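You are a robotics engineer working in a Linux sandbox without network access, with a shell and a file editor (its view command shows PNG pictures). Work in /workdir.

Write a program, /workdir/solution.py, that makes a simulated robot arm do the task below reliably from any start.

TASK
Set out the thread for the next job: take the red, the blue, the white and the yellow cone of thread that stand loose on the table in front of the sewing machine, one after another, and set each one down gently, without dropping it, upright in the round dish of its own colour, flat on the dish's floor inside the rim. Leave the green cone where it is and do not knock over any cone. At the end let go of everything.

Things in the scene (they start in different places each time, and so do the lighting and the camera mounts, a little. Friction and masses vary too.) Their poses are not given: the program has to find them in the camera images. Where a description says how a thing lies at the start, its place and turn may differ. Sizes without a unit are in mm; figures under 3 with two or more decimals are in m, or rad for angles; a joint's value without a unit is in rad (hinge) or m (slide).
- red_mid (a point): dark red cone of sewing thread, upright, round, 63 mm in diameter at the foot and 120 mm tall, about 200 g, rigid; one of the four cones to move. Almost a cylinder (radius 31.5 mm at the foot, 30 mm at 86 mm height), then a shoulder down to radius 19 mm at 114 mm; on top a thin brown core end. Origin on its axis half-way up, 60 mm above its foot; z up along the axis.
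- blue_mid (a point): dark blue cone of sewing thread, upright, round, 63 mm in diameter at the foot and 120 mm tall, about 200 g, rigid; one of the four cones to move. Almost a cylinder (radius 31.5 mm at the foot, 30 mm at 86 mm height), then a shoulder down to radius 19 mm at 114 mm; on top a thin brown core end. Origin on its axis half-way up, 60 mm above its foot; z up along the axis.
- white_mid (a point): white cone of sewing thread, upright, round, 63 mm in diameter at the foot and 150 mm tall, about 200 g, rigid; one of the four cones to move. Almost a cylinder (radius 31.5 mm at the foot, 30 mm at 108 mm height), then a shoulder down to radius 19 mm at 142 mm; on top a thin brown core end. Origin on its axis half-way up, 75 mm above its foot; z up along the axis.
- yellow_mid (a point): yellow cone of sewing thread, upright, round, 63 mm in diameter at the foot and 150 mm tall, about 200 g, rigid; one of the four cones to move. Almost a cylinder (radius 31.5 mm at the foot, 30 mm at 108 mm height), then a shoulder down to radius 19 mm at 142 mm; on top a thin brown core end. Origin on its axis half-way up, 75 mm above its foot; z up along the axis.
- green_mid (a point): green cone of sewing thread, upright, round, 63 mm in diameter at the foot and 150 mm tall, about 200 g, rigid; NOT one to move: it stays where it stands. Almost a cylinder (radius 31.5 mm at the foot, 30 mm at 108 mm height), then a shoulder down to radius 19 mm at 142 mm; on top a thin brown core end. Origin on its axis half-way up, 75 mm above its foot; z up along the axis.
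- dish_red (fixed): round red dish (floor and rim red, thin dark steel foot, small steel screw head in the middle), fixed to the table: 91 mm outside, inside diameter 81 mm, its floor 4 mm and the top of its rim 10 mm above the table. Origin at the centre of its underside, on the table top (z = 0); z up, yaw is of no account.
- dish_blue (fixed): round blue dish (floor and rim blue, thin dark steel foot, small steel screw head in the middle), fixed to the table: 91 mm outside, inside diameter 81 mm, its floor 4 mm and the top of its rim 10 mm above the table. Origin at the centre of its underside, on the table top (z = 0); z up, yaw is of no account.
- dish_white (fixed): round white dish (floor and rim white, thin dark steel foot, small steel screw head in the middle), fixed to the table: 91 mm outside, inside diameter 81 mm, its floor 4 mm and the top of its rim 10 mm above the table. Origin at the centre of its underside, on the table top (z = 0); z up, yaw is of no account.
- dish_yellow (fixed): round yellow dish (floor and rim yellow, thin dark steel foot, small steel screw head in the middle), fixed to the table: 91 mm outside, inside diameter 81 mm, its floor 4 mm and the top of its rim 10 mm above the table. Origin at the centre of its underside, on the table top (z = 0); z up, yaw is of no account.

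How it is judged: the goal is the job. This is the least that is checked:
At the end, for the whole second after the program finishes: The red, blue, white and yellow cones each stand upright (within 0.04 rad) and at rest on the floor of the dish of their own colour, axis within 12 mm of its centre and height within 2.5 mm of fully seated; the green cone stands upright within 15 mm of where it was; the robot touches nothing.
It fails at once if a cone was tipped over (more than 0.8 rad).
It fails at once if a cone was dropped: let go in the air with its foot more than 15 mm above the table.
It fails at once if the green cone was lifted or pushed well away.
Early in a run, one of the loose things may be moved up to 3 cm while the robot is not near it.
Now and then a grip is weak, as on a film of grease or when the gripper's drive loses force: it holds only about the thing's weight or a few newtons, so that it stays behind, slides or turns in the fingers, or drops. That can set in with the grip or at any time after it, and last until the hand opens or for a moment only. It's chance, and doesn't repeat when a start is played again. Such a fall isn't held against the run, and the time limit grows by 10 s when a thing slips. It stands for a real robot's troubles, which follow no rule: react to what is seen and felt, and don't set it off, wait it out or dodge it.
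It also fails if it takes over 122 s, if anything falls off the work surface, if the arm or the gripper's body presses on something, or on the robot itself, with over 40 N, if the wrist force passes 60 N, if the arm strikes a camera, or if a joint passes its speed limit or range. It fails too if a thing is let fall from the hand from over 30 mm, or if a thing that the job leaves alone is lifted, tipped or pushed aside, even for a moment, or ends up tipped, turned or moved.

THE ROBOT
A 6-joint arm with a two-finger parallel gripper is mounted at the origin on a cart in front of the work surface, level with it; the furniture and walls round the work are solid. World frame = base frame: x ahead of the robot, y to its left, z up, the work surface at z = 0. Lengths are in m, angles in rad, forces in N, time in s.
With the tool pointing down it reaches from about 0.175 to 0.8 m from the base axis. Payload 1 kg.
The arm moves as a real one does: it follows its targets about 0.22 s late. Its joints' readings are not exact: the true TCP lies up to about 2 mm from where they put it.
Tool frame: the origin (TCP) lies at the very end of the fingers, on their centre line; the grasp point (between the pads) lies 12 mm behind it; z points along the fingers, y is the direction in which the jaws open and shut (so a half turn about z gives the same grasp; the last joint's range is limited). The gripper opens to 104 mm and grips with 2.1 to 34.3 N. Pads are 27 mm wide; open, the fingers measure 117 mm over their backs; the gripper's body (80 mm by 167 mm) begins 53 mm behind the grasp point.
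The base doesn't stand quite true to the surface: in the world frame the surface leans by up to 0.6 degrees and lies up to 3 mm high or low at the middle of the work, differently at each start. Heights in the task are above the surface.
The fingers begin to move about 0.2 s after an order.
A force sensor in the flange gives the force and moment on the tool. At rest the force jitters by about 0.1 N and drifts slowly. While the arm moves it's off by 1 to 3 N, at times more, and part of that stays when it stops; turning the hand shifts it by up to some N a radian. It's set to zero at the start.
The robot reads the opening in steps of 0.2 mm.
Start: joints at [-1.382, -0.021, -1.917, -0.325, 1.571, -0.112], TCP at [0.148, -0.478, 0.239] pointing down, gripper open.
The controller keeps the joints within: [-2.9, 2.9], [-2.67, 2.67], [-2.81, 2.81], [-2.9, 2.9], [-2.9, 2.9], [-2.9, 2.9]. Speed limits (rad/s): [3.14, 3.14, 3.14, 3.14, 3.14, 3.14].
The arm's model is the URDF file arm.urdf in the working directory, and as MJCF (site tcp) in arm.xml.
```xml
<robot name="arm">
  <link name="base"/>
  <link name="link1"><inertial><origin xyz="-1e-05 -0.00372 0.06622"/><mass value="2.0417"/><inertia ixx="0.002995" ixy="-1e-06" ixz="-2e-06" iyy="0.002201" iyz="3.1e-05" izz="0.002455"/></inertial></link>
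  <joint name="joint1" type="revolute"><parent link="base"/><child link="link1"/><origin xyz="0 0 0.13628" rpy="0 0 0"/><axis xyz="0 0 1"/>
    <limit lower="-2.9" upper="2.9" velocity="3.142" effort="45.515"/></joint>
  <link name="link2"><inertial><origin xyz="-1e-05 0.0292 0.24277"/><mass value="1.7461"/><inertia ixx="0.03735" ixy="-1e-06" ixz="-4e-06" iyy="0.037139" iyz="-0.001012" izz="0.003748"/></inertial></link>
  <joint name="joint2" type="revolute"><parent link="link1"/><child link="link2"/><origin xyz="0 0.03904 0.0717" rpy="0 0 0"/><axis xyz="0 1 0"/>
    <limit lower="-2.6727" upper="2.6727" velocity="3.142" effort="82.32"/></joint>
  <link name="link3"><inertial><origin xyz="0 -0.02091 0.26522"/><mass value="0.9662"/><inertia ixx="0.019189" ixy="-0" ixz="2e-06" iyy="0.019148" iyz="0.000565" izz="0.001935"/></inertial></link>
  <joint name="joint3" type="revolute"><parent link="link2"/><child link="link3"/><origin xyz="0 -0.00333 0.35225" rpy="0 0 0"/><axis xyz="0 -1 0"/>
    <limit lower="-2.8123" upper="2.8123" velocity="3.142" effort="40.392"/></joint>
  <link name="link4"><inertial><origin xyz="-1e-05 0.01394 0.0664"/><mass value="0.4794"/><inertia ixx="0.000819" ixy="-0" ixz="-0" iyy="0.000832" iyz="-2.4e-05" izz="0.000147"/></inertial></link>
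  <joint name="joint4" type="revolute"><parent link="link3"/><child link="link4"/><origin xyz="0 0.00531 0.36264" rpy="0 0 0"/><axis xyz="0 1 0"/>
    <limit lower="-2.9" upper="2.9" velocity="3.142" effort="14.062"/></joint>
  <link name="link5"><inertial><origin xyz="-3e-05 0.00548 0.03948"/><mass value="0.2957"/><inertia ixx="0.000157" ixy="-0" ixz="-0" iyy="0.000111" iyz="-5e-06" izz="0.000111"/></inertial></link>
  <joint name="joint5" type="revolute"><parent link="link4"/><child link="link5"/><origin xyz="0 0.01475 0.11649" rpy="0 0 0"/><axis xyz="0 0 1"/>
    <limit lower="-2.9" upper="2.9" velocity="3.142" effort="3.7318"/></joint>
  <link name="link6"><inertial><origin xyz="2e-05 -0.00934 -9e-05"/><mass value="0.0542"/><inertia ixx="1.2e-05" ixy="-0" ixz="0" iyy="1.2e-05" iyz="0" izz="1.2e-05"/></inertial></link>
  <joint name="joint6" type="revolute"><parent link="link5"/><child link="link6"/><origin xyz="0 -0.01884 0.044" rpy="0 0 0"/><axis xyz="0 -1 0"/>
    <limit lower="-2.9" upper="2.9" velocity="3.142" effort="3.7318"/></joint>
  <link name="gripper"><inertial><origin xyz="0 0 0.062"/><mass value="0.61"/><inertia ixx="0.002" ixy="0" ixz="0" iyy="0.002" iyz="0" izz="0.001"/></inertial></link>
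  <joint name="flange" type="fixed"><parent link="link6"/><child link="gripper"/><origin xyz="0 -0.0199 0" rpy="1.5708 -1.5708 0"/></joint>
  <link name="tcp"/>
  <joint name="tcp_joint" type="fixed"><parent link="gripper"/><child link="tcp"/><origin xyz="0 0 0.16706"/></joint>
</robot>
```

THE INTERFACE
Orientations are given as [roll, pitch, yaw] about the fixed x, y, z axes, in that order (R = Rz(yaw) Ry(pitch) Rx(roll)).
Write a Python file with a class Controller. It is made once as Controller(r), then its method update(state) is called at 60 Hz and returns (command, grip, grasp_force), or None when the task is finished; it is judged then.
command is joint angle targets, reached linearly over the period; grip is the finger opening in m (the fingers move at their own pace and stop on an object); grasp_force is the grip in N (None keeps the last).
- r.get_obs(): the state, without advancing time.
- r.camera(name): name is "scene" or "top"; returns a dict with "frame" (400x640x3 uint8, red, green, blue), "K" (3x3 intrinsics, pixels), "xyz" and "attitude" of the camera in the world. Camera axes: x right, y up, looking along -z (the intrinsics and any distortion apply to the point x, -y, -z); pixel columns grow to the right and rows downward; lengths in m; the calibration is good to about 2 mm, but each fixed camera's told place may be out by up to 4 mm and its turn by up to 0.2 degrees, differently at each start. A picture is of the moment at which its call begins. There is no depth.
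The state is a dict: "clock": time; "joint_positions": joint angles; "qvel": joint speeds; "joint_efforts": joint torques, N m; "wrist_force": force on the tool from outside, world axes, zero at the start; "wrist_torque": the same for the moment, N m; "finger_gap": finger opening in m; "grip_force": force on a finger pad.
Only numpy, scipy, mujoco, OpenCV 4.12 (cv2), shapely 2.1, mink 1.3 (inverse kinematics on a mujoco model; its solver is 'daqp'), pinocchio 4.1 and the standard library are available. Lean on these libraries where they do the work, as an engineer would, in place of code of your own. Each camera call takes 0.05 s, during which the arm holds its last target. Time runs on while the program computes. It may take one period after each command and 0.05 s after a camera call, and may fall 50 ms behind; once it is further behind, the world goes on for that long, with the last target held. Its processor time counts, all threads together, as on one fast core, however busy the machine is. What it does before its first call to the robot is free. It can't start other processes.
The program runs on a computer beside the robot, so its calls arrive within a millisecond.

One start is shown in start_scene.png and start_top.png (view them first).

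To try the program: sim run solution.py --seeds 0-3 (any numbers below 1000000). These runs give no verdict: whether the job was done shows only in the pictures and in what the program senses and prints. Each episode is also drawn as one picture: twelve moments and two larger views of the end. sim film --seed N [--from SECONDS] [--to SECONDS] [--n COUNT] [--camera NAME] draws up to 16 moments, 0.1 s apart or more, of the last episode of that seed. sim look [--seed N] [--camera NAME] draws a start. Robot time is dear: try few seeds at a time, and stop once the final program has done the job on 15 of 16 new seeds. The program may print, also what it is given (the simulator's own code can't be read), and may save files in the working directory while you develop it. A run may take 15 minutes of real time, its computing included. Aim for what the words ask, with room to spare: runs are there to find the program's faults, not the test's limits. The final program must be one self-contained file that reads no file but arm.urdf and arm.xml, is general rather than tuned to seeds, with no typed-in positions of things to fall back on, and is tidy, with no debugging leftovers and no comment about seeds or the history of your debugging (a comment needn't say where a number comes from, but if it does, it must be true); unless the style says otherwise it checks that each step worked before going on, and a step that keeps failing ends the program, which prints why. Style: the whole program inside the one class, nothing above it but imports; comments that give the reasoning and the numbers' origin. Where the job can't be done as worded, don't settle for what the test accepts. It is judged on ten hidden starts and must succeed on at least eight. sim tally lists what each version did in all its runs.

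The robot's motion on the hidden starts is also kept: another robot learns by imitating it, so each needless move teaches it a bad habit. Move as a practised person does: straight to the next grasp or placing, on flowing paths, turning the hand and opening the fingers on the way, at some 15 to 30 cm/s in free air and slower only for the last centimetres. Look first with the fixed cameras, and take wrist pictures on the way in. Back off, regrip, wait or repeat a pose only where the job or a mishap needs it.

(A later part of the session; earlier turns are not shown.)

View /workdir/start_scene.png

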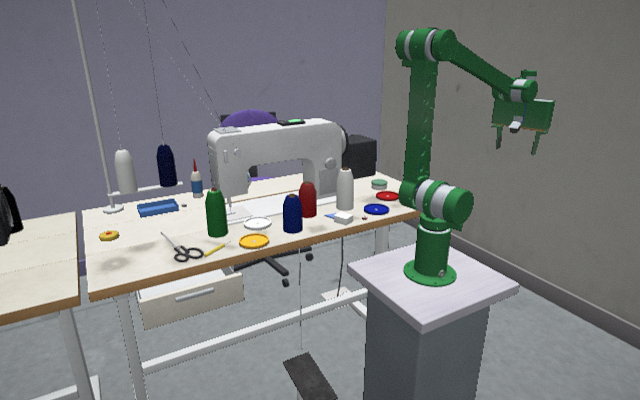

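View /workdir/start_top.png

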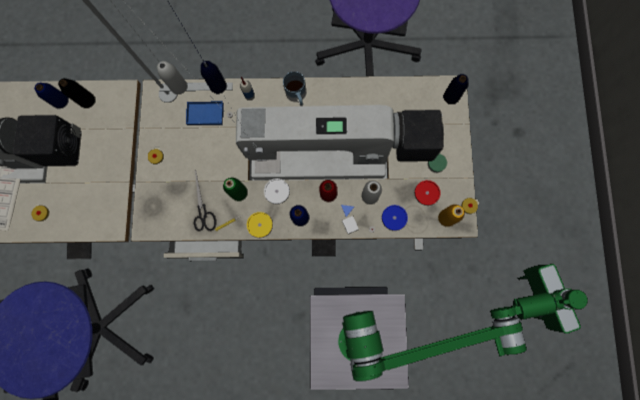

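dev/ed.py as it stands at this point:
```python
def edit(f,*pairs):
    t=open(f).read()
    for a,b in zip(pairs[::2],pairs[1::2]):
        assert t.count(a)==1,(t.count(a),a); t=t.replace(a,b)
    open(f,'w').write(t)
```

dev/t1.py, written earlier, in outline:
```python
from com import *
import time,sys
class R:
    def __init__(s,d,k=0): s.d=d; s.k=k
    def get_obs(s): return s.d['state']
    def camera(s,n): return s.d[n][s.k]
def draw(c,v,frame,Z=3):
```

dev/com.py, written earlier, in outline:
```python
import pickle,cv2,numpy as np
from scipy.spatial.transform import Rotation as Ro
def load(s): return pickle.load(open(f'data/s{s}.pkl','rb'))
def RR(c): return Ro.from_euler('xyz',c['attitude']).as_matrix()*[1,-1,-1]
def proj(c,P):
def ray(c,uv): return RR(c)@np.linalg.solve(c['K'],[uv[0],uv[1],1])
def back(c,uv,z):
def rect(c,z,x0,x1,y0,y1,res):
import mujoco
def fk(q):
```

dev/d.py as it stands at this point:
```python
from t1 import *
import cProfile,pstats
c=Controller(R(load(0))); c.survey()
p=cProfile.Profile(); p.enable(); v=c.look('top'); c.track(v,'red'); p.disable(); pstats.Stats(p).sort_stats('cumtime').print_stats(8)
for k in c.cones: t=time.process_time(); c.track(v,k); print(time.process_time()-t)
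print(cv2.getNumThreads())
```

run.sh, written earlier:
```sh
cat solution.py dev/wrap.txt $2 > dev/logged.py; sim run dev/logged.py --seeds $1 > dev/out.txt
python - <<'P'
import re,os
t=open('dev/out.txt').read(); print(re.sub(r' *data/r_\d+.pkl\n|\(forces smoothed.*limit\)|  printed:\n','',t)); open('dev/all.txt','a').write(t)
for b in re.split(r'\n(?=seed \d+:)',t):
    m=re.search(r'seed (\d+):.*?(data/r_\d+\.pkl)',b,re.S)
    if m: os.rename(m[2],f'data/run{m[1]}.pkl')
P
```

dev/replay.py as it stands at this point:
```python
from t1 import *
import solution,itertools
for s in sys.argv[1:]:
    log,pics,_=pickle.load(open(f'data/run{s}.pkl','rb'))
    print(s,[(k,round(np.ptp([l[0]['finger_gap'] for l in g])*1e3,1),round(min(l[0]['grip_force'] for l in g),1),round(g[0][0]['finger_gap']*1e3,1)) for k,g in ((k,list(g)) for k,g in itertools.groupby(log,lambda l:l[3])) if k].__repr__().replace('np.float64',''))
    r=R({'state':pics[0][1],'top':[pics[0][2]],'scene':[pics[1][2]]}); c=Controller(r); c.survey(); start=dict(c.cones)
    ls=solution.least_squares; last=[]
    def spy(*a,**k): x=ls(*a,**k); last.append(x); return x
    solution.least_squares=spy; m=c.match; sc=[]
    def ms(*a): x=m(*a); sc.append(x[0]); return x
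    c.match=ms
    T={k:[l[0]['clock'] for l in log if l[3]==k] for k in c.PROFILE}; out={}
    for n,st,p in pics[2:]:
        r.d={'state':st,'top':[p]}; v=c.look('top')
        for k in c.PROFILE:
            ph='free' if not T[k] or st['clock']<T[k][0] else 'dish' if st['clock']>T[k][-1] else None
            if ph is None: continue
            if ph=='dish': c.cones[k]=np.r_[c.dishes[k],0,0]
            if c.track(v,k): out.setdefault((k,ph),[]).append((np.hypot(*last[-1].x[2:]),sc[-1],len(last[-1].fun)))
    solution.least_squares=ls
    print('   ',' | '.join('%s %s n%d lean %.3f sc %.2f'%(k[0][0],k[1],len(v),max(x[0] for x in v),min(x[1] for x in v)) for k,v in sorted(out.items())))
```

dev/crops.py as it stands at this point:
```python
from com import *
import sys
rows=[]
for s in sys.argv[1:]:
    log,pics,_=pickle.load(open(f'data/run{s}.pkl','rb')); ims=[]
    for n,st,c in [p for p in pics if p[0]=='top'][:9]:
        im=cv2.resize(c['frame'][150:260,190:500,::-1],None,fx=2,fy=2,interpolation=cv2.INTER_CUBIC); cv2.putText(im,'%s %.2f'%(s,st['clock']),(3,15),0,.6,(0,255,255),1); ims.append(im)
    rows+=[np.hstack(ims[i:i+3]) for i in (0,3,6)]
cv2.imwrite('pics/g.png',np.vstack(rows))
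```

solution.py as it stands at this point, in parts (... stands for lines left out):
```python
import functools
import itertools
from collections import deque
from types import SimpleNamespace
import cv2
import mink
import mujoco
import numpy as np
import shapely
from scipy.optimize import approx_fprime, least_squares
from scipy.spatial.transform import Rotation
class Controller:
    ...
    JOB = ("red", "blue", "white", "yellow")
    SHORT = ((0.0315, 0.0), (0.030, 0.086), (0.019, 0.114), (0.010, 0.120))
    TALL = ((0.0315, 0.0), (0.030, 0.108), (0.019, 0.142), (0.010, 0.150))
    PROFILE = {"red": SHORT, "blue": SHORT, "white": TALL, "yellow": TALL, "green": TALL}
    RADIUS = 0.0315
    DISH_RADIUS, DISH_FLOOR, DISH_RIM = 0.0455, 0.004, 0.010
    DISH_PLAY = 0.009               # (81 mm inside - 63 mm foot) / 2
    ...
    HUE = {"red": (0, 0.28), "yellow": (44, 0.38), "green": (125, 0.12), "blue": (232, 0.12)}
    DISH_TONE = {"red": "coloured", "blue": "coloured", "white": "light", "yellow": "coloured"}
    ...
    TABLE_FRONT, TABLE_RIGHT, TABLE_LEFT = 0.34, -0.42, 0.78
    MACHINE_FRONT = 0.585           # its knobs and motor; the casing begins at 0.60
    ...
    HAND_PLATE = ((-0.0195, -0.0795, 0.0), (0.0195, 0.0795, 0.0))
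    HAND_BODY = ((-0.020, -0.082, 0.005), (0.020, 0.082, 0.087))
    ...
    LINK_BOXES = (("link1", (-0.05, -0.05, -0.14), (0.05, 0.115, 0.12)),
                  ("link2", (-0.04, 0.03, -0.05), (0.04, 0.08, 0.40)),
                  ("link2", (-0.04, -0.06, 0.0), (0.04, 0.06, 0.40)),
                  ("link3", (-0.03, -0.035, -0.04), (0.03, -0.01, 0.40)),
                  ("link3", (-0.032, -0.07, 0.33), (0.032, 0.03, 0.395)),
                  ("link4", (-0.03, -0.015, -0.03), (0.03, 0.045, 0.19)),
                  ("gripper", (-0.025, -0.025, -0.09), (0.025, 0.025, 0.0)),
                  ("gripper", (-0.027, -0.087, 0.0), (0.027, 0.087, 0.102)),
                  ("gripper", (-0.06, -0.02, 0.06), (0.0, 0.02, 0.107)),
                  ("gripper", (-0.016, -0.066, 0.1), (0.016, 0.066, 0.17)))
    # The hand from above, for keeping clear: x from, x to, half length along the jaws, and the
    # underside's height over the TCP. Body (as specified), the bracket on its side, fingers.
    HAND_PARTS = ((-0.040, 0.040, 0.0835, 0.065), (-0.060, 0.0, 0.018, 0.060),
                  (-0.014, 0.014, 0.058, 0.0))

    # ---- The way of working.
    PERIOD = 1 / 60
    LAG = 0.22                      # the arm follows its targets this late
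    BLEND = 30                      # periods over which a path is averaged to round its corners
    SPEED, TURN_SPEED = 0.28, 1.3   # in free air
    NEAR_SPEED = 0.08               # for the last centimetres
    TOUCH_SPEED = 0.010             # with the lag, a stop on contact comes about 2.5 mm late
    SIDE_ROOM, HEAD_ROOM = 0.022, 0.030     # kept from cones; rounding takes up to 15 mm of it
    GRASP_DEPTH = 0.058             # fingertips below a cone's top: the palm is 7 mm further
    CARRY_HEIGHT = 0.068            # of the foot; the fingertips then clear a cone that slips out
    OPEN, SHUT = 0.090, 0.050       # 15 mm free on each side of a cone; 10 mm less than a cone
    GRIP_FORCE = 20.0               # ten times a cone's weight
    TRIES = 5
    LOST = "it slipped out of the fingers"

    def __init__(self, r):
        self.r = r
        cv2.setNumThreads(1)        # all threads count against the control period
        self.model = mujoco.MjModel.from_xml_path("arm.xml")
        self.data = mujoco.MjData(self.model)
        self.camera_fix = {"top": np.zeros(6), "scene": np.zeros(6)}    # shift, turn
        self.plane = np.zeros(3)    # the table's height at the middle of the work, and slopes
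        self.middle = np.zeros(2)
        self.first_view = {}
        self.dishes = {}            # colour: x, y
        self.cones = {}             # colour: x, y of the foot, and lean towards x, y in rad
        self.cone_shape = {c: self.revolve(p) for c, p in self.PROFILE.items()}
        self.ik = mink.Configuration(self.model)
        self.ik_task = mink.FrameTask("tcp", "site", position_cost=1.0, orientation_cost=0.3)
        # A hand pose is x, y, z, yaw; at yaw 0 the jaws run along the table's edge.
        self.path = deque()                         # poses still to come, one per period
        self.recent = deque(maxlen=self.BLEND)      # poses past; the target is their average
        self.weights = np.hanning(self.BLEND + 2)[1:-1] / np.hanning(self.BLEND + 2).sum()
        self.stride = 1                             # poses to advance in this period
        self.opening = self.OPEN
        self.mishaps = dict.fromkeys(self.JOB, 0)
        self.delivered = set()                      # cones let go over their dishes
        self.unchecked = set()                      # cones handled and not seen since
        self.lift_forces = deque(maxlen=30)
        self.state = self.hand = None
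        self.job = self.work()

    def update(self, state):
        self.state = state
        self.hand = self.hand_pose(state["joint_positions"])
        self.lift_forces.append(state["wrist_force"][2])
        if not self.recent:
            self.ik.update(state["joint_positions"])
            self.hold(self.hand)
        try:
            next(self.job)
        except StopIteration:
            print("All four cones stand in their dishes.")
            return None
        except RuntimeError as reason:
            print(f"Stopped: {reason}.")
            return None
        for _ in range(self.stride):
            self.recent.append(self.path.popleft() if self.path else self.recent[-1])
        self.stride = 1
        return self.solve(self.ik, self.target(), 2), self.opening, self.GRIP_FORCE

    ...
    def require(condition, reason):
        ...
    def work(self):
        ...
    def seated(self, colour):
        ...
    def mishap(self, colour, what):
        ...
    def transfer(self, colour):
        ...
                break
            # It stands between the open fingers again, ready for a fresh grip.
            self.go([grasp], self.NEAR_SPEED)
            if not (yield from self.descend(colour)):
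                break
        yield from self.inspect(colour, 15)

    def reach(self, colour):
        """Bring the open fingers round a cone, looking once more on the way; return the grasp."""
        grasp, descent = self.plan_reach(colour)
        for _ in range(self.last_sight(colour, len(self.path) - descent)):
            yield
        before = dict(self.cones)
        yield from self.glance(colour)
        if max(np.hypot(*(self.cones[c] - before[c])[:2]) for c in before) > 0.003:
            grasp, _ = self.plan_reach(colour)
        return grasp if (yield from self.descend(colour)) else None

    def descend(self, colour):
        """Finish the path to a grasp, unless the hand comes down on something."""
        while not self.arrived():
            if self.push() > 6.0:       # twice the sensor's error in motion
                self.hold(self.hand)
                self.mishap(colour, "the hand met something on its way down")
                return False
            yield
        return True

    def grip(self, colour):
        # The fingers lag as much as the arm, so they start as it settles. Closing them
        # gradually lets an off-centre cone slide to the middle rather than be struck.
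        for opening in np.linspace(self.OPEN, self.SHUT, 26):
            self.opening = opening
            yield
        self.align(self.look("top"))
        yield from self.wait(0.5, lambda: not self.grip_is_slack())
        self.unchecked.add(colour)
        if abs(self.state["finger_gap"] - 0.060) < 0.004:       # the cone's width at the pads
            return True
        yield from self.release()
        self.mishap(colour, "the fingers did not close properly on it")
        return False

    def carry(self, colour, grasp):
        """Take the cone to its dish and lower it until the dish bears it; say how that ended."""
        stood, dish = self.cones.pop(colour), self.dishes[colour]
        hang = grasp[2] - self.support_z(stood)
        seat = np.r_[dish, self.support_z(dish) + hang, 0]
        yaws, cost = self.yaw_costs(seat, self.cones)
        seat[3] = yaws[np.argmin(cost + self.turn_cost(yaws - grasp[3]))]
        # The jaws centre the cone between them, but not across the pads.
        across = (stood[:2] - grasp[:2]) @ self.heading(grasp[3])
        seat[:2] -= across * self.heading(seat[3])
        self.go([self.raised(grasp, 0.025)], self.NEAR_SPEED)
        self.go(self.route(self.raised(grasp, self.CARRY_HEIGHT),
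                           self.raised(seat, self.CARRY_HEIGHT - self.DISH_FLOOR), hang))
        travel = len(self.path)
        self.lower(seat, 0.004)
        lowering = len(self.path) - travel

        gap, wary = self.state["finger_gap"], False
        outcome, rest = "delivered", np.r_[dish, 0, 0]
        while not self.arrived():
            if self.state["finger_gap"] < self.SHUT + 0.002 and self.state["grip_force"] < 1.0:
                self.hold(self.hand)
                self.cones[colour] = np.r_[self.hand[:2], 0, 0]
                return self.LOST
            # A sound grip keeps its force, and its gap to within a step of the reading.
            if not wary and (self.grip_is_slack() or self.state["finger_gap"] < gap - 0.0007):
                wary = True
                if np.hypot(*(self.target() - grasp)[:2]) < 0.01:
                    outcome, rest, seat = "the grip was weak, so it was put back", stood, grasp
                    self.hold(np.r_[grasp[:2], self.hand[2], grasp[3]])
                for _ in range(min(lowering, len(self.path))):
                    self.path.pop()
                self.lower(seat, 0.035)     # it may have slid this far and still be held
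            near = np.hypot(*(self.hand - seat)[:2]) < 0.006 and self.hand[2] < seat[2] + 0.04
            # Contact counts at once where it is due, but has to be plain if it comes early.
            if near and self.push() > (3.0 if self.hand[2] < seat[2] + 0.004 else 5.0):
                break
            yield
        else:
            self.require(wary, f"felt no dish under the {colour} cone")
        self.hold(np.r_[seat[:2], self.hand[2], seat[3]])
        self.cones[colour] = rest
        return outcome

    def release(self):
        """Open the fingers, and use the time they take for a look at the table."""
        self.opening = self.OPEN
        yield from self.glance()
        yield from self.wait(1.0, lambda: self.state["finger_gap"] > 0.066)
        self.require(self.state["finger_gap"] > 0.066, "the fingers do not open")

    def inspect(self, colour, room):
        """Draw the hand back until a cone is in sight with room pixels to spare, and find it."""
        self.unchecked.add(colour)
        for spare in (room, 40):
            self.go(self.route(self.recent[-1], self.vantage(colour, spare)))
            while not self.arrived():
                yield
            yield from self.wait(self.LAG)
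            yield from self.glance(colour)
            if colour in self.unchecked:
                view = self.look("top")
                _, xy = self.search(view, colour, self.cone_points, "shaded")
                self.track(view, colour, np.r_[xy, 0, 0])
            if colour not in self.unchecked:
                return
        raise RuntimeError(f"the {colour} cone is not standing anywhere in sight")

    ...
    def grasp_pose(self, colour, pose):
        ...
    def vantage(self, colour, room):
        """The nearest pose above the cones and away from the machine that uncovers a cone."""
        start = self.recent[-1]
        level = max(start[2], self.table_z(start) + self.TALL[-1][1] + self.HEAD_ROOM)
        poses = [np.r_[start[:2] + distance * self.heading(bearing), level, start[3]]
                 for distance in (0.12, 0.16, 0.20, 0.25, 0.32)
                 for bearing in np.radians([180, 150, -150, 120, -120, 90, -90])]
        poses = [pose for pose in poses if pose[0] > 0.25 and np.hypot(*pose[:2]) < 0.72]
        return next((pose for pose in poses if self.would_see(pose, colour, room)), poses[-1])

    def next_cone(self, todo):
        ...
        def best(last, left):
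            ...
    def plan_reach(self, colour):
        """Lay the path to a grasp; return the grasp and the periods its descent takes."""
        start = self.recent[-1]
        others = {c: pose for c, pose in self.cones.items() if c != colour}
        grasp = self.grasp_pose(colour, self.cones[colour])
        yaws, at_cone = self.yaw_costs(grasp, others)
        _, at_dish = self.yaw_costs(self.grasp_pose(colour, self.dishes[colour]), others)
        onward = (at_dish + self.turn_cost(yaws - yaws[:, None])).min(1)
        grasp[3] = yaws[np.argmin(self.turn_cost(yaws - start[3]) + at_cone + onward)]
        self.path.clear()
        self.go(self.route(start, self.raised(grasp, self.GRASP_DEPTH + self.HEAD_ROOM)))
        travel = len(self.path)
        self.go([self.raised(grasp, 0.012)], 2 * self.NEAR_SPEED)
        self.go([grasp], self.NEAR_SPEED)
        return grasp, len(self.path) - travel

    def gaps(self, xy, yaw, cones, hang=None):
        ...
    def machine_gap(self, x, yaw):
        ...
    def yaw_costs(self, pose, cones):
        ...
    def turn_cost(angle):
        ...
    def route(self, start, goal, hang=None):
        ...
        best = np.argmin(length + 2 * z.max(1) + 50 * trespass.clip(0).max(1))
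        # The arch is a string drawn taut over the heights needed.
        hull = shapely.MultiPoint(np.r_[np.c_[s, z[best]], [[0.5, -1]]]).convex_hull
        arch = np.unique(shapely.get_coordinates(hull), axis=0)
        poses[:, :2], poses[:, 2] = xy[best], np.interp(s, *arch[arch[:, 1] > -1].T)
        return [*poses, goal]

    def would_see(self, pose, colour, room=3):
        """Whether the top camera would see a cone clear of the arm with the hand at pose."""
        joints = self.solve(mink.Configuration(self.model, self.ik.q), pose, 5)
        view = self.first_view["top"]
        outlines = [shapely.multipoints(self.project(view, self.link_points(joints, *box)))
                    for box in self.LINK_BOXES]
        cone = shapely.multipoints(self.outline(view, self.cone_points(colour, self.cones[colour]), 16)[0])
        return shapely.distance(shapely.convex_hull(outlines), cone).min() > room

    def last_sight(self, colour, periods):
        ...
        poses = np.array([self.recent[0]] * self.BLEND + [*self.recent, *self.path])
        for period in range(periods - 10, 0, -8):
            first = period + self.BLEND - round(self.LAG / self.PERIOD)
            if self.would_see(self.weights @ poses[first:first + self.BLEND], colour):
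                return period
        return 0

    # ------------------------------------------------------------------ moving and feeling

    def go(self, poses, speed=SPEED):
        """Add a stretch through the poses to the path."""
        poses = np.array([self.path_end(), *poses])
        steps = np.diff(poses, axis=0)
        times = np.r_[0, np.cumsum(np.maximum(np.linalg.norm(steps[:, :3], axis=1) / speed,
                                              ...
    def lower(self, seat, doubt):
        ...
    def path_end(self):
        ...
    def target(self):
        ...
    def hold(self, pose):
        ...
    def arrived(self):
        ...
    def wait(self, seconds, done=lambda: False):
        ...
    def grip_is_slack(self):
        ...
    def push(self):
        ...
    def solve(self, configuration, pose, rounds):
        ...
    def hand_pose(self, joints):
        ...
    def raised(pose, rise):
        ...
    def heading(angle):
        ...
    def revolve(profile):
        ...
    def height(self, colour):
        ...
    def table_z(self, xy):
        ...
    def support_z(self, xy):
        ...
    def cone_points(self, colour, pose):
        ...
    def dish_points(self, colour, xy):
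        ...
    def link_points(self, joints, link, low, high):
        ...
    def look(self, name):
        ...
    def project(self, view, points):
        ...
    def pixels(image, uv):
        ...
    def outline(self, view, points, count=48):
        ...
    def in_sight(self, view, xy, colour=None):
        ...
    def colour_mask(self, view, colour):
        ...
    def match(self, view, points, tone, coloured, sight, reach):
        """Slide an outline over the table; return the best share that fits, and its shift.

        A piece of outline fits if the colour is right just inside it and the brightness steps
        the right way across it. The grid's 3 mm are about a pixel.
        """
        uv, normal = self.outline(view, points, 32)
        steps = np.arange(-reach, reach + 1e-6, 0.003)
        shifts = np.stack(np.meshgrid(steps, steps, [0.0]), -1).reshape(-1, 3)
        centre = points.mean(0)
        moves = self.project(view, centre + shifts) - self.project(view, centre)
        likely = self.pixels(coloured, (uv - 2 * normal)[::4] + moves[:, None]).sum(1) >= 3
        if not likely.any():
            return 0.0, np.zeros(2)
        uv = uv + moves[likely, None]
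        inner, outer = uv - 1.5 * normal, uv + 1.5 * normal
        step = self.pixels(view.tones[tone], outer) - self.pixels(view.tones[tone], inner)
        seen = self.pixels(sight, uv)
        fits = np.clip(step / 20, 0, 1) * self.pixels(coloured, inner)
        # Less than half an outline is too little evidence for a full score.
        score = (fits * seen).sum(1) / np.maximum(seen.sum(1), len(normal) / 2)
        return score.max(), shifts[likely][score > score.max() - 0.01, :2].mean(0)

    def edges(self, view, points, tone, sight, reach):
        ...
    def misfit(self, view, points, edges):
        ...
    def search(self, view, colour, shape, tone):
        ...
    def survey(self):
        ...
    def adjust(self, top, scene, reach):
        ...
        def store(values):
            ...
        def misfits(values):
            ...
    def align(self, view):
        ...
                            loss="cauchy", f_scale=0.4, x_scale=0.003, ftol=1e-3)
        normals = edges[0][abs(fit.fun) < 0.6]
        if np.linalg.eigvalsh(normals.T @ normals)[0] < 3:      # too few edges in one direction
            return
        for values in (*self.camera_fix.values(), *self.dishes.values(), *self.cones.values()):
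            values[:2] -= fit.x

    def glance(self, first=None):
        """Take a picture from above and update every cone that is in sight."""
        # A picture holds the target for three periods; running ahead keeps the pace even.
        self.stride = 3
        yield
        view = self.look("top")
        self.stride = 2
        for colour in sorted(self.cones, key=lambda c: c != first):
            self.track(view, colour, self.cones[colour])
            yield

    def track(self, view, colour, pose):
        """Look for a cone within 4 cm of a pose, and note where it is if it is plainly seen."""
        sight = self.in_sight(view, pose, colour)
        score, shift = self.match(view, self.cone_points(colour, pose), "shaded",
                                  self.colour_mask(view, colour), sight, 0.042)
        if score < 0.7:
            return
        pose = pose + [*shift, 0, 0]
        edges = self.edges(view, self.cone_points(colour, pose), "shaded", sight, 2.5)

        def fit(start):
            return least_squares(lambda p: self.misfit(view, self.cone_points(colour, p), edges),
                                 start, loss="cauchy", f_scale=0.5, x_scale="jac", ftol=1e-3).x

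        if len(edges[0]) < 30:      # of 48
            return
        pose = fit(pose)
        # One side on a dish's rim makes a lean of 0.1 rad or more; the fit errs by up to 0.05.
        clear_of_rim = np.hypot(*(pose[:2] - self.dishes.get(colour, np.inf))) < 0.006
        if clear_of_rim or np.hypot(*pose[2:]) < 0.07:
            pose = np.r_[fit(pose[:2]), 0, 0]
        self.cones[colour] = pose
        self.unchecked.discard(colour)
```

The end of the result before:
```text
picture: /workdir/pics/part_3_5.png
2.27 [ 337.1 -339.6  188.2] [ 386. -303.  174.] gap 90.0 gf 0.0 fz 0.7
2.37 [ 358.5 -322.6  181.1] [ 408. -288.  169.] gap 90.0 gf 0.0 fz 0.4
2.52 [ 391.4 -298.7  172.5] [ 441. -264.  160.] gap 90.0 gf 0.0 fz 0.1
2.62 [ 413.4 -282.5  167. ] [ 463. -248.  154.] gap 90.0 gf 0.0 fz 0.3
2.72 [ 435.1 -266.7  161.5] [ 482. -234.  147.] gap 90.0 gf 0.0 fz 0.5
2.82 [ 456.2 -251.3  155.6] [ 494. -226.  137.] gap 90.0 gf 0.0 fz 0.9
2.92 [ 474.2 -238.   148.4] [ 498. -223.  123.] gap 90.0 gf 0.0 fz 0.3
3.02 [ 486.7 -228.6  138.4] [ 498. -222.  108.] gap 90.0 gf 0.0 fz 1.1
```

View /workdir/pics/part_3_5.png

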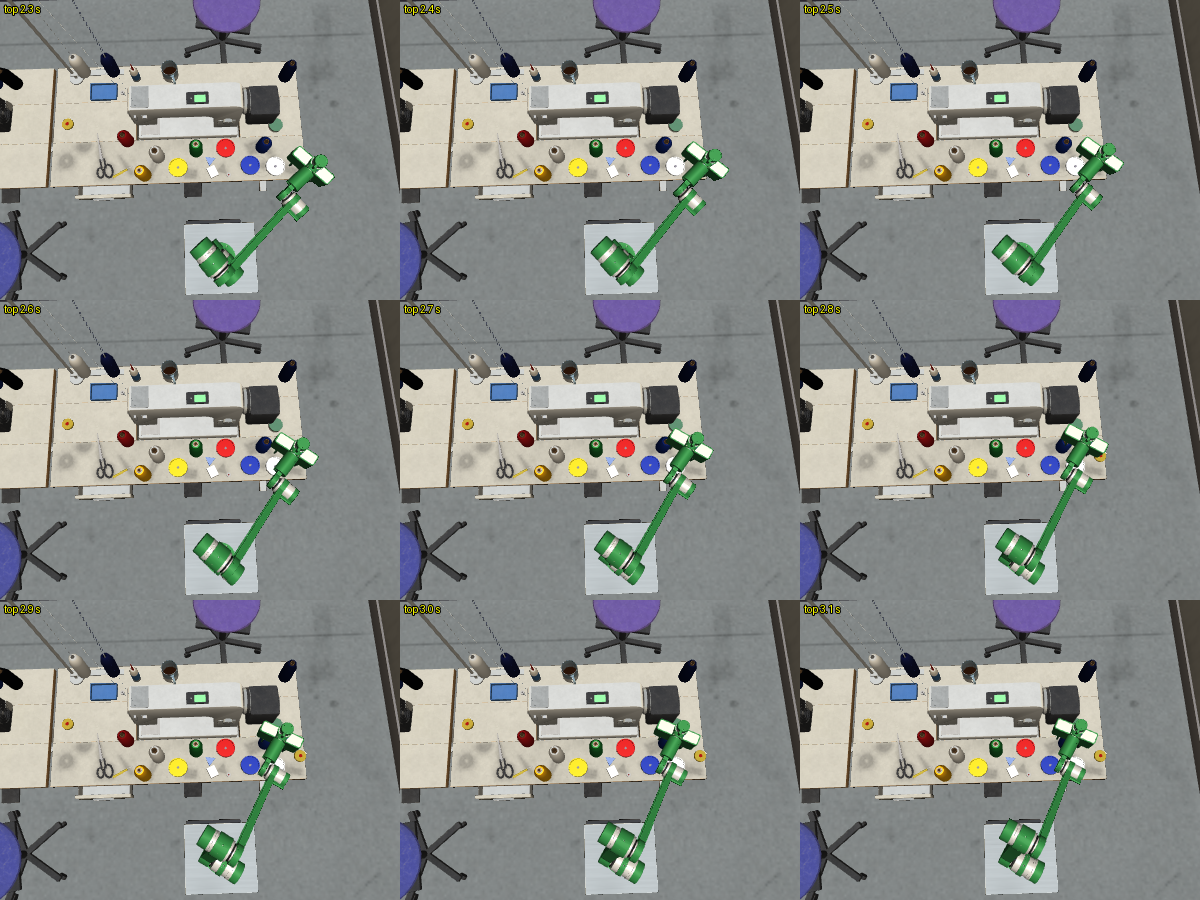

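```bash
cd /workdir; python - <<'E'
import cv2,numpy as np
im=cv2.imread('pics/part_3_5.png')
c=[cv2.resize(im[300*i+120:300*i+170,400*j+240:400*j+290],None,fx=8,fy=8,interpolation=cv2.INTER_CUBIC) for i in range(3) for j in range(3)]
for x in c: x[::50,::3]=255; x[::3,::50]=255
cv2.imwrite('pics/g.png',np.vstack([np.hstack(c[:4]),np.hstack(c[4:8])]))
E
```

View /workdir/pics/g.png

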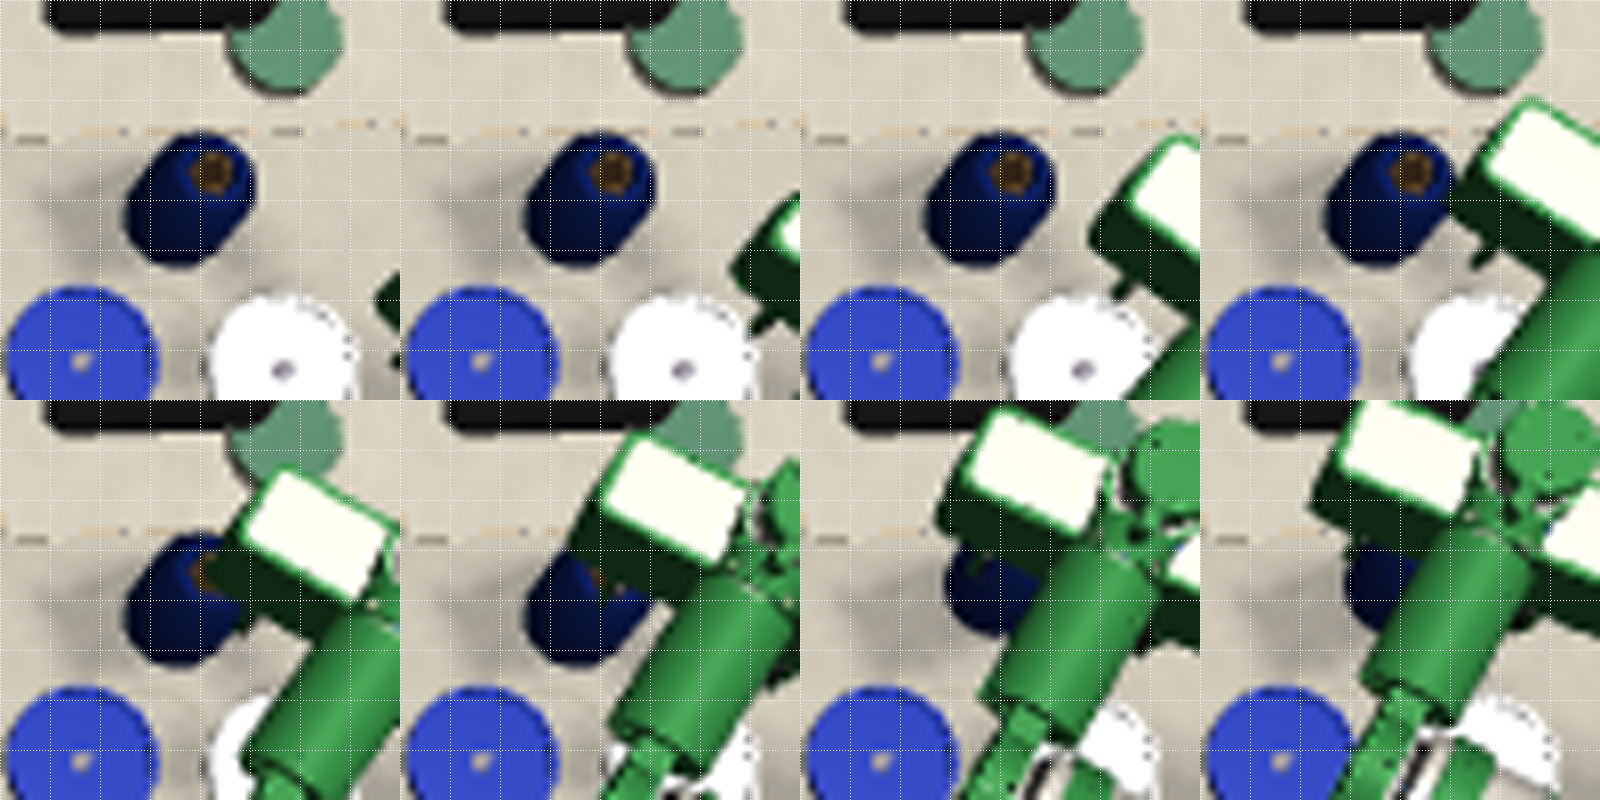

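```bash
cd /workdir; cat > dev/e5.py <<'E'
from ed import edit
t=open('solution.py').read()
def between(a,b): return t[t.index(a):t.index(b)]
edit('solution.py',
between('    def reach(self','    def descend'),
'''    def reach(self, colour):
        """Bring the open fingers round a cone, watching it on the way; return the grasp."""
        grasp = self.plan_reach(colour)
        for moment in self.last_sights(colour):
            while self.progress < moment:
                yield
            before = dict(self.cones)
            yield from self.glance()
            if max(np.hypot(*(self.cones[c] - before[c])[:2]) for c in before) > 0.006:
                if self.recent[-1][2] < grasp[2] + self.GRASP_DEPTH + 0.02:
                    self.hold(self.target())        # take back the descent that was under way
                grasp = self.plan_reach(colour)
        return grasp if (yield from self.descend(colour)) else None

''',
'np.linspace(self.OPEN, self.SHUT, 26)','np.linspace(0.085, self.SHUT, 24)',
'''        self.align(self.look("top"))
''','''        yield from self.glance(align=True)
''',
'''        if abs(self.state["finger_gap"] - 0.060) < 0.004:       # the cone's width at the pads
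''','''        # A cone reads 59 to 60 mm between the pads, and less if only their edges pinch it.
        if 0.0578 < self.state["finger_gap"] < 0.064:
''',
'yield from self.glance(colour)\n            if colour in','yield from self.glance()\n            if colour in',
'if self.would_see(pose, colour, room))','if self.share_seen(pose, colour, room) == 1)',
'; return the grasp and the periods its descent takes.',', and return the grasp.',
'''        travel = len(self.path)
        self.go([self.raised(grasp, 0.012)]''','''        self.go([self.raised(grasp, 0.012)]''',
'return grasp, len(self.path) - travel','return grasp',
between('    def would_see','    # ------------------------------------------------------------------ moving'),
'''    def share_seen(self, pose, colour, room=3):
        """Share of a cone's outline that the top camera would see with the hand at a pose."""
        joints = self.solve(mink.Configuration(self.model, self.ik.q), pose, 5)
        view = self.first_view["top"]
        links = np.array([self.link_points(joints, *box) for box in self.LINK_BOXES])
        arm = shapely.convex_hull(shapely.multipoints(self.project(view, links)))
        cone = shapely.points(self.outline(view, self.cone_points(colour, self.cones[colour]), 16)[0])
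        return np.mean(shapely.distance(arm[:, None], cone).min(0) > room)

    def last_sights(self, colour):
        """The progress at which a cone will last be seen whole, and more than half of it."""
        lag = round(self.LAG / self.PERIOD)
        poses = np.array([self.recent[0]] * lag + [*self.recent, *self.path])
        moments = []
        # Later than a quarter second before the path's end, the fingers can't be held back.
        for period in range(len(self.path) - 15, 0, -6):
            share = self.share_seen(self.weights @ poses[period:period + self.BLEND], colour)
            if share == 1 or (share > 0.5 and not moments):
                moments.insert(0, self.progress + period)
            if share == 1:
                break
        return moments

''',
'        self.stride = 1\n        return','        self.progress += self.stride\n        self.stride = 1\n        return',
'        self.opening = self.OPEN\n        self.mishaps','        self.progress = 0                           # poses advanced so far\n        self.opening = self.OPEN\n        self.mishaps',
'''    OPEN, SHUT = 0.090, 0.050       # 15 mm free on each side of a cone; 10 mm less than a cone
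''','''    OPEN = 0.104                    # wide enough to miss the flat top of a cone that is 3 cm off
    SHUT = 0.050                    # 10 mm less than a cone, so one that slips out is not chased
''','0.014, 0.058, 0.0)','0.014, 0.062, 0.0)',
'''        return score.max(), shifts[likely][score > score.max() - 0.01, :2].mean(0)
''','''        best = shifts[likely][score > score.max() - 0.01, :2]
        nearest = best[np.hypot(*best.T).argmin()]
        return score.max(), best[np.hypot(*(best - nearest).T) < 0.007].mean(0)
''',
'def glance(self, first=None)','def glance(self, align=False)',
'''        for colour in sorted(self.cones, key=lambda c: c != first):
''','''        if align:
            self.align(view)
        for colour in self.cones:
''',
'''        if len(edges[0]) < 30:      # of 48
            return
''','''        if len(edges[0]) < 34:      # of 48: partly hidden, so believe nothing but a plain shift
            if len(edges[0]) >= 18 and np.hypot(*shift) > 0.008:
                self.cones[colour] = np.r_[fit(pose[:2]), 0, 0]
            return
''')
edit('dev/replay.py','''            if c.track(v,k): out.setdefault((k,ph),[]).append((np.hypot(*last[-1].x[2:]),sc[-1],len(last[-1].fun)))''',
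'''            a=c.cones[k]; c.track(v,k,a); d=(c.cones[k]-a)*1e3
            if abs(d).max()>5: print('   %.2f'%st['clock'],k,ph,d.round(1),'score %.2f'%sc[-1],len(last[-1].fun))''')
t=open('dev/replay.py').read().split('\n'); open('dev/replay.py','w').write('\n'.join('    print(s)' if l.startswith('    print(s,') else l for l in t if "' | '" not in l))
E
python dev/e5.py && OMP_NUM_THREADS=1 python dev/replay.py 0 1 2 3 4 5 6 7 8
```

```text
0
   4.04 blue free [ 9.6 13.2  0.   0. ] score 1.00 48
1
2
   2.03 white free [10.1 27.3  0.   0. ] score 0.92 45
3
4
   7.17 red free [-8.7 16.2  0.   0. ] score 1.00 48
5
6
   4.76 red free [-17.6  -9.2   0.    0. ] score 1.00 48
7
   4.35 yellow free [23.1  8.2  0.   0. ] score 0.96 45
8
   2.57 red free [16.7  4.6  0.   0. ] score 1.00 48
```

```bash
cd /workdir; bash dev/run.sh 9-14 | grep -v drawn
```

```text
seed 9: ran (29.67 s, 0.7 s of it while the program computed)
  peaks : {'wrist_N': 5.39, 'joint_speed': 0.33}
    All four cones stand in their dishes.
    0.00 plane [-1.7 -0.2 -2. ]
    2.23 track blue MOVED [-13.1  20.    0.    0. ]
    7.97 hold white dz -0.3 yaw -0.61
    10.67 track white CHECK [2.  4.3 0.  0. ]
    14.55 hold yellow dz 1.2 yaw -0.26
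    16.40 track yellow CHECK [ 0.5 -2.8  0.   0. ]
    21.10 hold red dz -0.3 yaw -0.17
    23.98 track red CHECK [0.2 3.  0.  0. ]
    26.38 hold blue dz -0.2 yaw -0.61
    28.23 track blue CHECK [2.3 0.5 0.  0. ]
seed 10: ran (31.1 s, 0.9 s of it while the program computed)
  peaks : {'wrist_N': 4.43, 'joint_speed': 0.36}
    All four cones stand in their dishes.
    0.00 plane [-0.3 -2.1  1.5]
    4.89 track yellow MOVED [-14.1  10.2   0.    0. ]
    8.07 hold blue dz 1.1 yaw -0.44
    11.39 track blue CHECK [2.  3.8 0.  0. ]
    15.09 hold white dz -1.1 yaw -0.52
    21.06 hold red dz 0.6 yaw 0.09
    21.18 track white CHECK [1.9 0.1 0.  0. ]
    23.73 track red CHECK [0.9 1.8 0.  0. ]
    27.86 hold yellow dz -1.2 yaw 0.09
    29.69 track yellow CHECK [-0.3 -2.1  0.   0. ]
seed 11: ran (30.72 s, 0.78 s of it while the program computed)
  peaks : {'wrist_N': 4.77, 'joint_speed': 0.42}
    All four cones stand in their dishes.
    0.00 plane [-3.3 -0.9 -1.8]
    3.07 track red MOVED [  5.9 -20.4   0.    0. ]
    8.04 hold blue dz 0.5 yaw -0.17
    14.36 hold red dz -0.1 yaw -0.7
    14.47 track blue CHECK [ 0.5 -0.2  0.   0. ]
    16.99 track red CHECK [0.2 2.6 0.  0. ]
    20.21 hold yellow dz 1.2 yaw -0.52
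    22.52 track yellow CHECK [ 3.9 -0.3  0.   0. ]
    27.43 hold white dz -0.0 yaw 0.0
    29.41 track white CHECK [2.7 0.8 0.  0. ]
seed 12: ran (32.94 s, 0.84 s of it while the program computed)
  peaks : {'wrist_N': 4.33, 'joint_speed': 0.29}
    All four cones stand in their dishes.
    0.00 plane [-1.1  1.2 -6.1]
    3.43 track blue MOVED [19.9  8.8  0.   0. ]
    5.03 align [-2.2  0. ]
    8.87 hold red dz 0.1 yaw 0.7
    10.42 track red CHECK [ 0.9 -3.6  0.   0. ]
    13.98 hold yellow dz 3.0 yaw 0.52
    15.52 track yellow CHECK [ 3.1 -1.3  0.   0. ]
    21.32 hold white dz -0.6 yaw 0.52
    24.07 track white CHECK [-1.4 -4.6  0.   0. ]
    29.63 hold blue dz -1.0 yaw -0.17
    31.52 track blue CHECK [-0.8 -0.7  0.   0. ]
seed 13: ran (27.68 s, 0.52 s of it while the program computed)
  peaks : {'wrist_N': 5.16, 'joint_speed': 0.33}
    All four cones stand in their dishes.
    0.00 plane [-1.2 -2.2  1.3]
    3.82 track yellow MOVED [ 14.7 -20.5   0.    0. ]
    8.38 hold red dz 1.1 yaw 0.17
    11.17 track red CHECK [1.4 3.7 0.  0. ]
    13.50 hold blue dz -0.1 yaw 0.52
    19.35 hold white dz -0.3 yaw 0.52
    19.47 track blue CHECK [0.8 1.4 0.  0. ]
    24.38 hold yellow dz 0.5 yaw 0.26
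    24.50 track white CHECK [ 0.7 -3.7  0.   0. ]
    26.37 track yellow CHECK [0.9 0.1 0.  0. ]
seed 14: ran (29.29 s, 0.31 s of it while the program computed)
  peaks : {'wrist_N': 4.59, 'joint_speed': 0.23}
    The blue cone: the grip was weak, so it was put back.
    All four cones stand in their dishes.
    0.00 plane [-0.7 -1.7 -1.2]
    3.56 align [-0.3 -3.1]
    3.64 track white MOVED [  0.1   0.2 -44.9  72.8]
    5.94 hold yellow dz 1.0 yaw -0.17
    8.66 track yellow CHECK [ 1.9 -2.   0.   0. ]
    12.31 hold white dz -0.8 yaw -0.17
    15.03 align [ 1.6 -2.1]
    17.71 hold red dz 0.8 yaw -0.17
    17.82 track white CHECK [0.1 2.2 0.  0. ]
    20.44 track red CHECK [ 2.5 -0.   0.   0. ]
    20.71 hold blue dz -3.1 yaw -0.09
    20.73 hold blue dz -3.1 yaw -0.09
    20.73 WEAK the grip was weak, so it was put back [14.3 59.7]
    25.99 hold blue dz -0.9 yaw -0.09
    27.98 track blue CHECK [-2.   2.1  0.   0. ]
6 run
```

```bash
cd /workdir; python - <<'E'
import sys; sys.path.insert(0,'dev')
from ed import edit
t=open('solution.py').read()
edit('solution.py',t[t.index('        pose = fit(pose)\n'):],'''        self.cones[colour] = np.r_[fit(pose[:2]), 0, 0]
        if colour in self.unchecked or pose[2:].any():      # only a handled cone can lean
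            pose = fit(pose)
            # One side on a dish's rim makes a lean of 0.1 rad or more; less is the fit's error.
            clear_of_rim = np.hypot(*(pose[:2] - self.dishes[colour])) < 0.006
            if np.hypot(*pose[2:]) > 0.07 and not clear_of_rim:
                self.cones[colour] = pose
        self.unchecked.discard(colour)
''')
E
cat > dev/mock.py <<'E'
from t1 import *
from multiprocessing import Pool
from collections import deque
SL=np.array([[.51,.43],[.40,.33],[.49,.24],[.41,.17],[.49,.08],[.50,-.06],[.41,-.14],[.5,-.21],[.40,-.3]])
def one(seed):
    g=np.random.default_rng(seed)
    while True:
        P=SL+g.uniform(-1,1,(9,2))*[.035,.05]; P[:,0]=P[:,0].clip(.38,.55); D=np.linalg.norm(P[:,None]-P,axis=2)+np.eye(9)
        if D.min()>.085: break
    P=g.permutation(P); T=dict(zip(Controller.PROFILE,P[:5].copy()))
    class M(Controller):
        def survey(s):
            s.cones={k:np.r_[v,0,0] for k,v in T.items()}; s.dishes=dict(zip(s.JOB,P[5:])); s.first_view={'top':s.look('top')}
        def glance(s,align=False):
            yield
            s.unchecked={c for c in s.unchecked if c not in s.cones or s.share_seen(s.hand,c)<.75}
    d=load(0); c=M(R(d)); q=d['state']['joint_positions'].copy(); Q=deque([q]*6); G=deque([.104]*12); gap=.104; held=None; t=0; hc=cc=mc=9; qm=vm=0
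    while True:
        p,Rm=fk(q); want=G.popleft(); gap+=np.clip(want-gap,-.004,.004); fz=0
        near=[k for k in T if np.hypot(*(T[k]-p[:2]))<.005]
        if gap<.0595 and (held or near): gap=.0595; held=held or near[0]
        else: held=None
        if held: T[held]=p[:2].copy(); foot=p[2]-c.height(held)+.058; fz=-2+3000*max(0,.004-foot)*(np.hypot(*(p[:2]-c.dishes[held]))<.01)
        for k in T:
            if k==held: continue
            pr=np.array(c.PROFILE[k]); u,v=abs(0)+(T[k]-p[:2])@Rm[:2,:2]; z=np.linspace(0,pr[-1,1],31); r=np.interp(z,pr[:,1],pr[:,0])
            own=np.hypot(u,v)<.02
            for a,b,y0,y1,un in ((-.024,.024,0,.0835,.065),(-.058,0,0,.016,.061),(-.0135,.0135,gap/2,gap/2+.01,0)):
                if own and un: continue
                hc=min(hc,np.hypot((np.hypot(u-np.clip(u,a,b),abs(v)-np.clip(abs(v),y0,y1))-r).clip(0),(p[2]+un-z).clip(0)).min())
            if held: cc=min(cc,np.hypot((np.hypot(u,v)-r-.0315).clip(0),(foot-z).clip(0)).min())
        mc=min(mc,c.machine_gap(p[0],np.arctan2(Rm[1,0],Rm[0,0])))
        o=c.update(dict(clock=t,joint_positions=q,wrist_force=np.r_[0,0,fz],finger_gap=gap,grip_force=20.*bool(held)))
        if o is None: break
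        Q.append(o[0]); G.append(o[1]); dq=(Q.popleft()-q)/7.5; q=q+dq; t+=1/60; qm=max(qm,abs(q).max()); vm=max(vm,abs(dq).max()*60)
    return seed,t,hc*1e3,cc*1e3,mc*1e3,qm,vm
if __name__=='__main__':
    A=np.array(Pool(4).map(one,range(80))); print(A.min(0),A.max(0),sep='\n')
    for j in (2,3,4): print(A[A[:,j].argsort()[:4]].round(1))
E
time OMP_NUM_THREADS=1 OPENBLAS_NUM_THREADS=1 python dev/mock.py | uniq -c
cat > dev/d.py <<'E'
from com import *
for s in range(9,15):
    log,_,_=pickle.load(open(f'data/run{s}.pkl','rb'))
    print(s,[(a[3],((fk(a[0]['joint_positions'])[0]-fk(a[1][0])[0])[:2]*1e3).round(1).tolist(),((fk(a[0]['joint_positions'])[1][:2,2])*90).round(1).tolist()) for a,b in zip(log,log[1:]) if a[3] and not b[3]])
E
python dev/d.py
```

```text
     80 All four cones stand in their dishes.
      1 [ 0.     22.2167  0.     17.6328 -1.2242  2.2302  0.7269]
      1 [79.     29.85    0.     76.5742 37.3943  2.5095  1.8479]
      1 [[ 0.  25.9  0.  23.1 26.2  2.2  1.5]
      1  [ 1.  26.7  0.  25.8 15.6  2.4  1.1]
      1  [ 2.  26.5  0.  25.7 24.7  2.3  0.9]
      1  [ 3.  25.1  0.  25.3 16.6  2.4  1.6]]
      1 [[75.  28.2  0.  17.6 15.9  2.4  1.1]
      1  [38.  27.5  0.  18.6 16.2  2.4  0.8]
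      1  [35.  26.8  0.  18.7 11.   2.5  1.4]
      1  [43.  28.7  0.  20.   0.6  2.4  0.8]]
      1 [[14.  26.7  0.  27.7 -1.2  2.4  0.9]
      1  [34.  28.2  0.  26.4 -1.2  2.3  0.9]
      1  [13.  26.4  0.  24.4  0.5  2.4  1.1]
      1  [43.  28.7  0.  20.   0.6  2.4  0.8]]
9 [('white', [0.6, 0.5], [0.2, 0.1]), ('yellow', [0.8, -0.2], [0.3, -0.1]), ('red', [0.5, 0.7], [0.3, 0.1]), ('blue', [0.7, -0.0], [0.2, -0.0])]
10 [('blue', [0.9, 0.5], [0.3, 0.1]), ('white', [1.3, 1.7], [0.2, -0.0]), ('red', [0.7, 0.1], [0.3, 0.1]), ('yellow', [0.5, -0.3], [0.2, -0.1])]
11 [('blue', [0.8, -0.2], [0.2, -0.1]), ('red', [0.9, -0.6], [0.2, -0.0]), ('yellow', [0.9, -0.2], [0.3, -0.1]), ('white', [0.9, 0.2], [0.3, 0.0])]
12 [('red', [0.5, -0.3], [0.2, -0.1]), ('yellow', [1.2, -1.6], [0.3, -0.3]), ('white', [0.5, -0.2], [0.1, -0.1]), ('blue', [0.8, -0.3], [0.2, -0.2])]
13 [('red', [1.0, 0.2], [0.4, 0.0]), ('blue', [0.4, 1.2], [0.3, 0.1]), ('white', [0.5, -0.3], [0.2, -0.0]), ('yellow', [0.8, 0.0], [0.3, 0.0])]
14 [('yellow', [0.7, -0.2], [0.2, -0.1]), ('white', [1.0, -0.7], [0.3, -0.1]), ('red', [0.7, 0.1], [0.3, -0.0]), ('blue', [0.3, 0.8], [0.1, -0.0]), ('blue', [1.1, 0.1], [0.3, 0.1])]

real	0m50.481s
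user	3m14.287s
sys	0m0.890s
```

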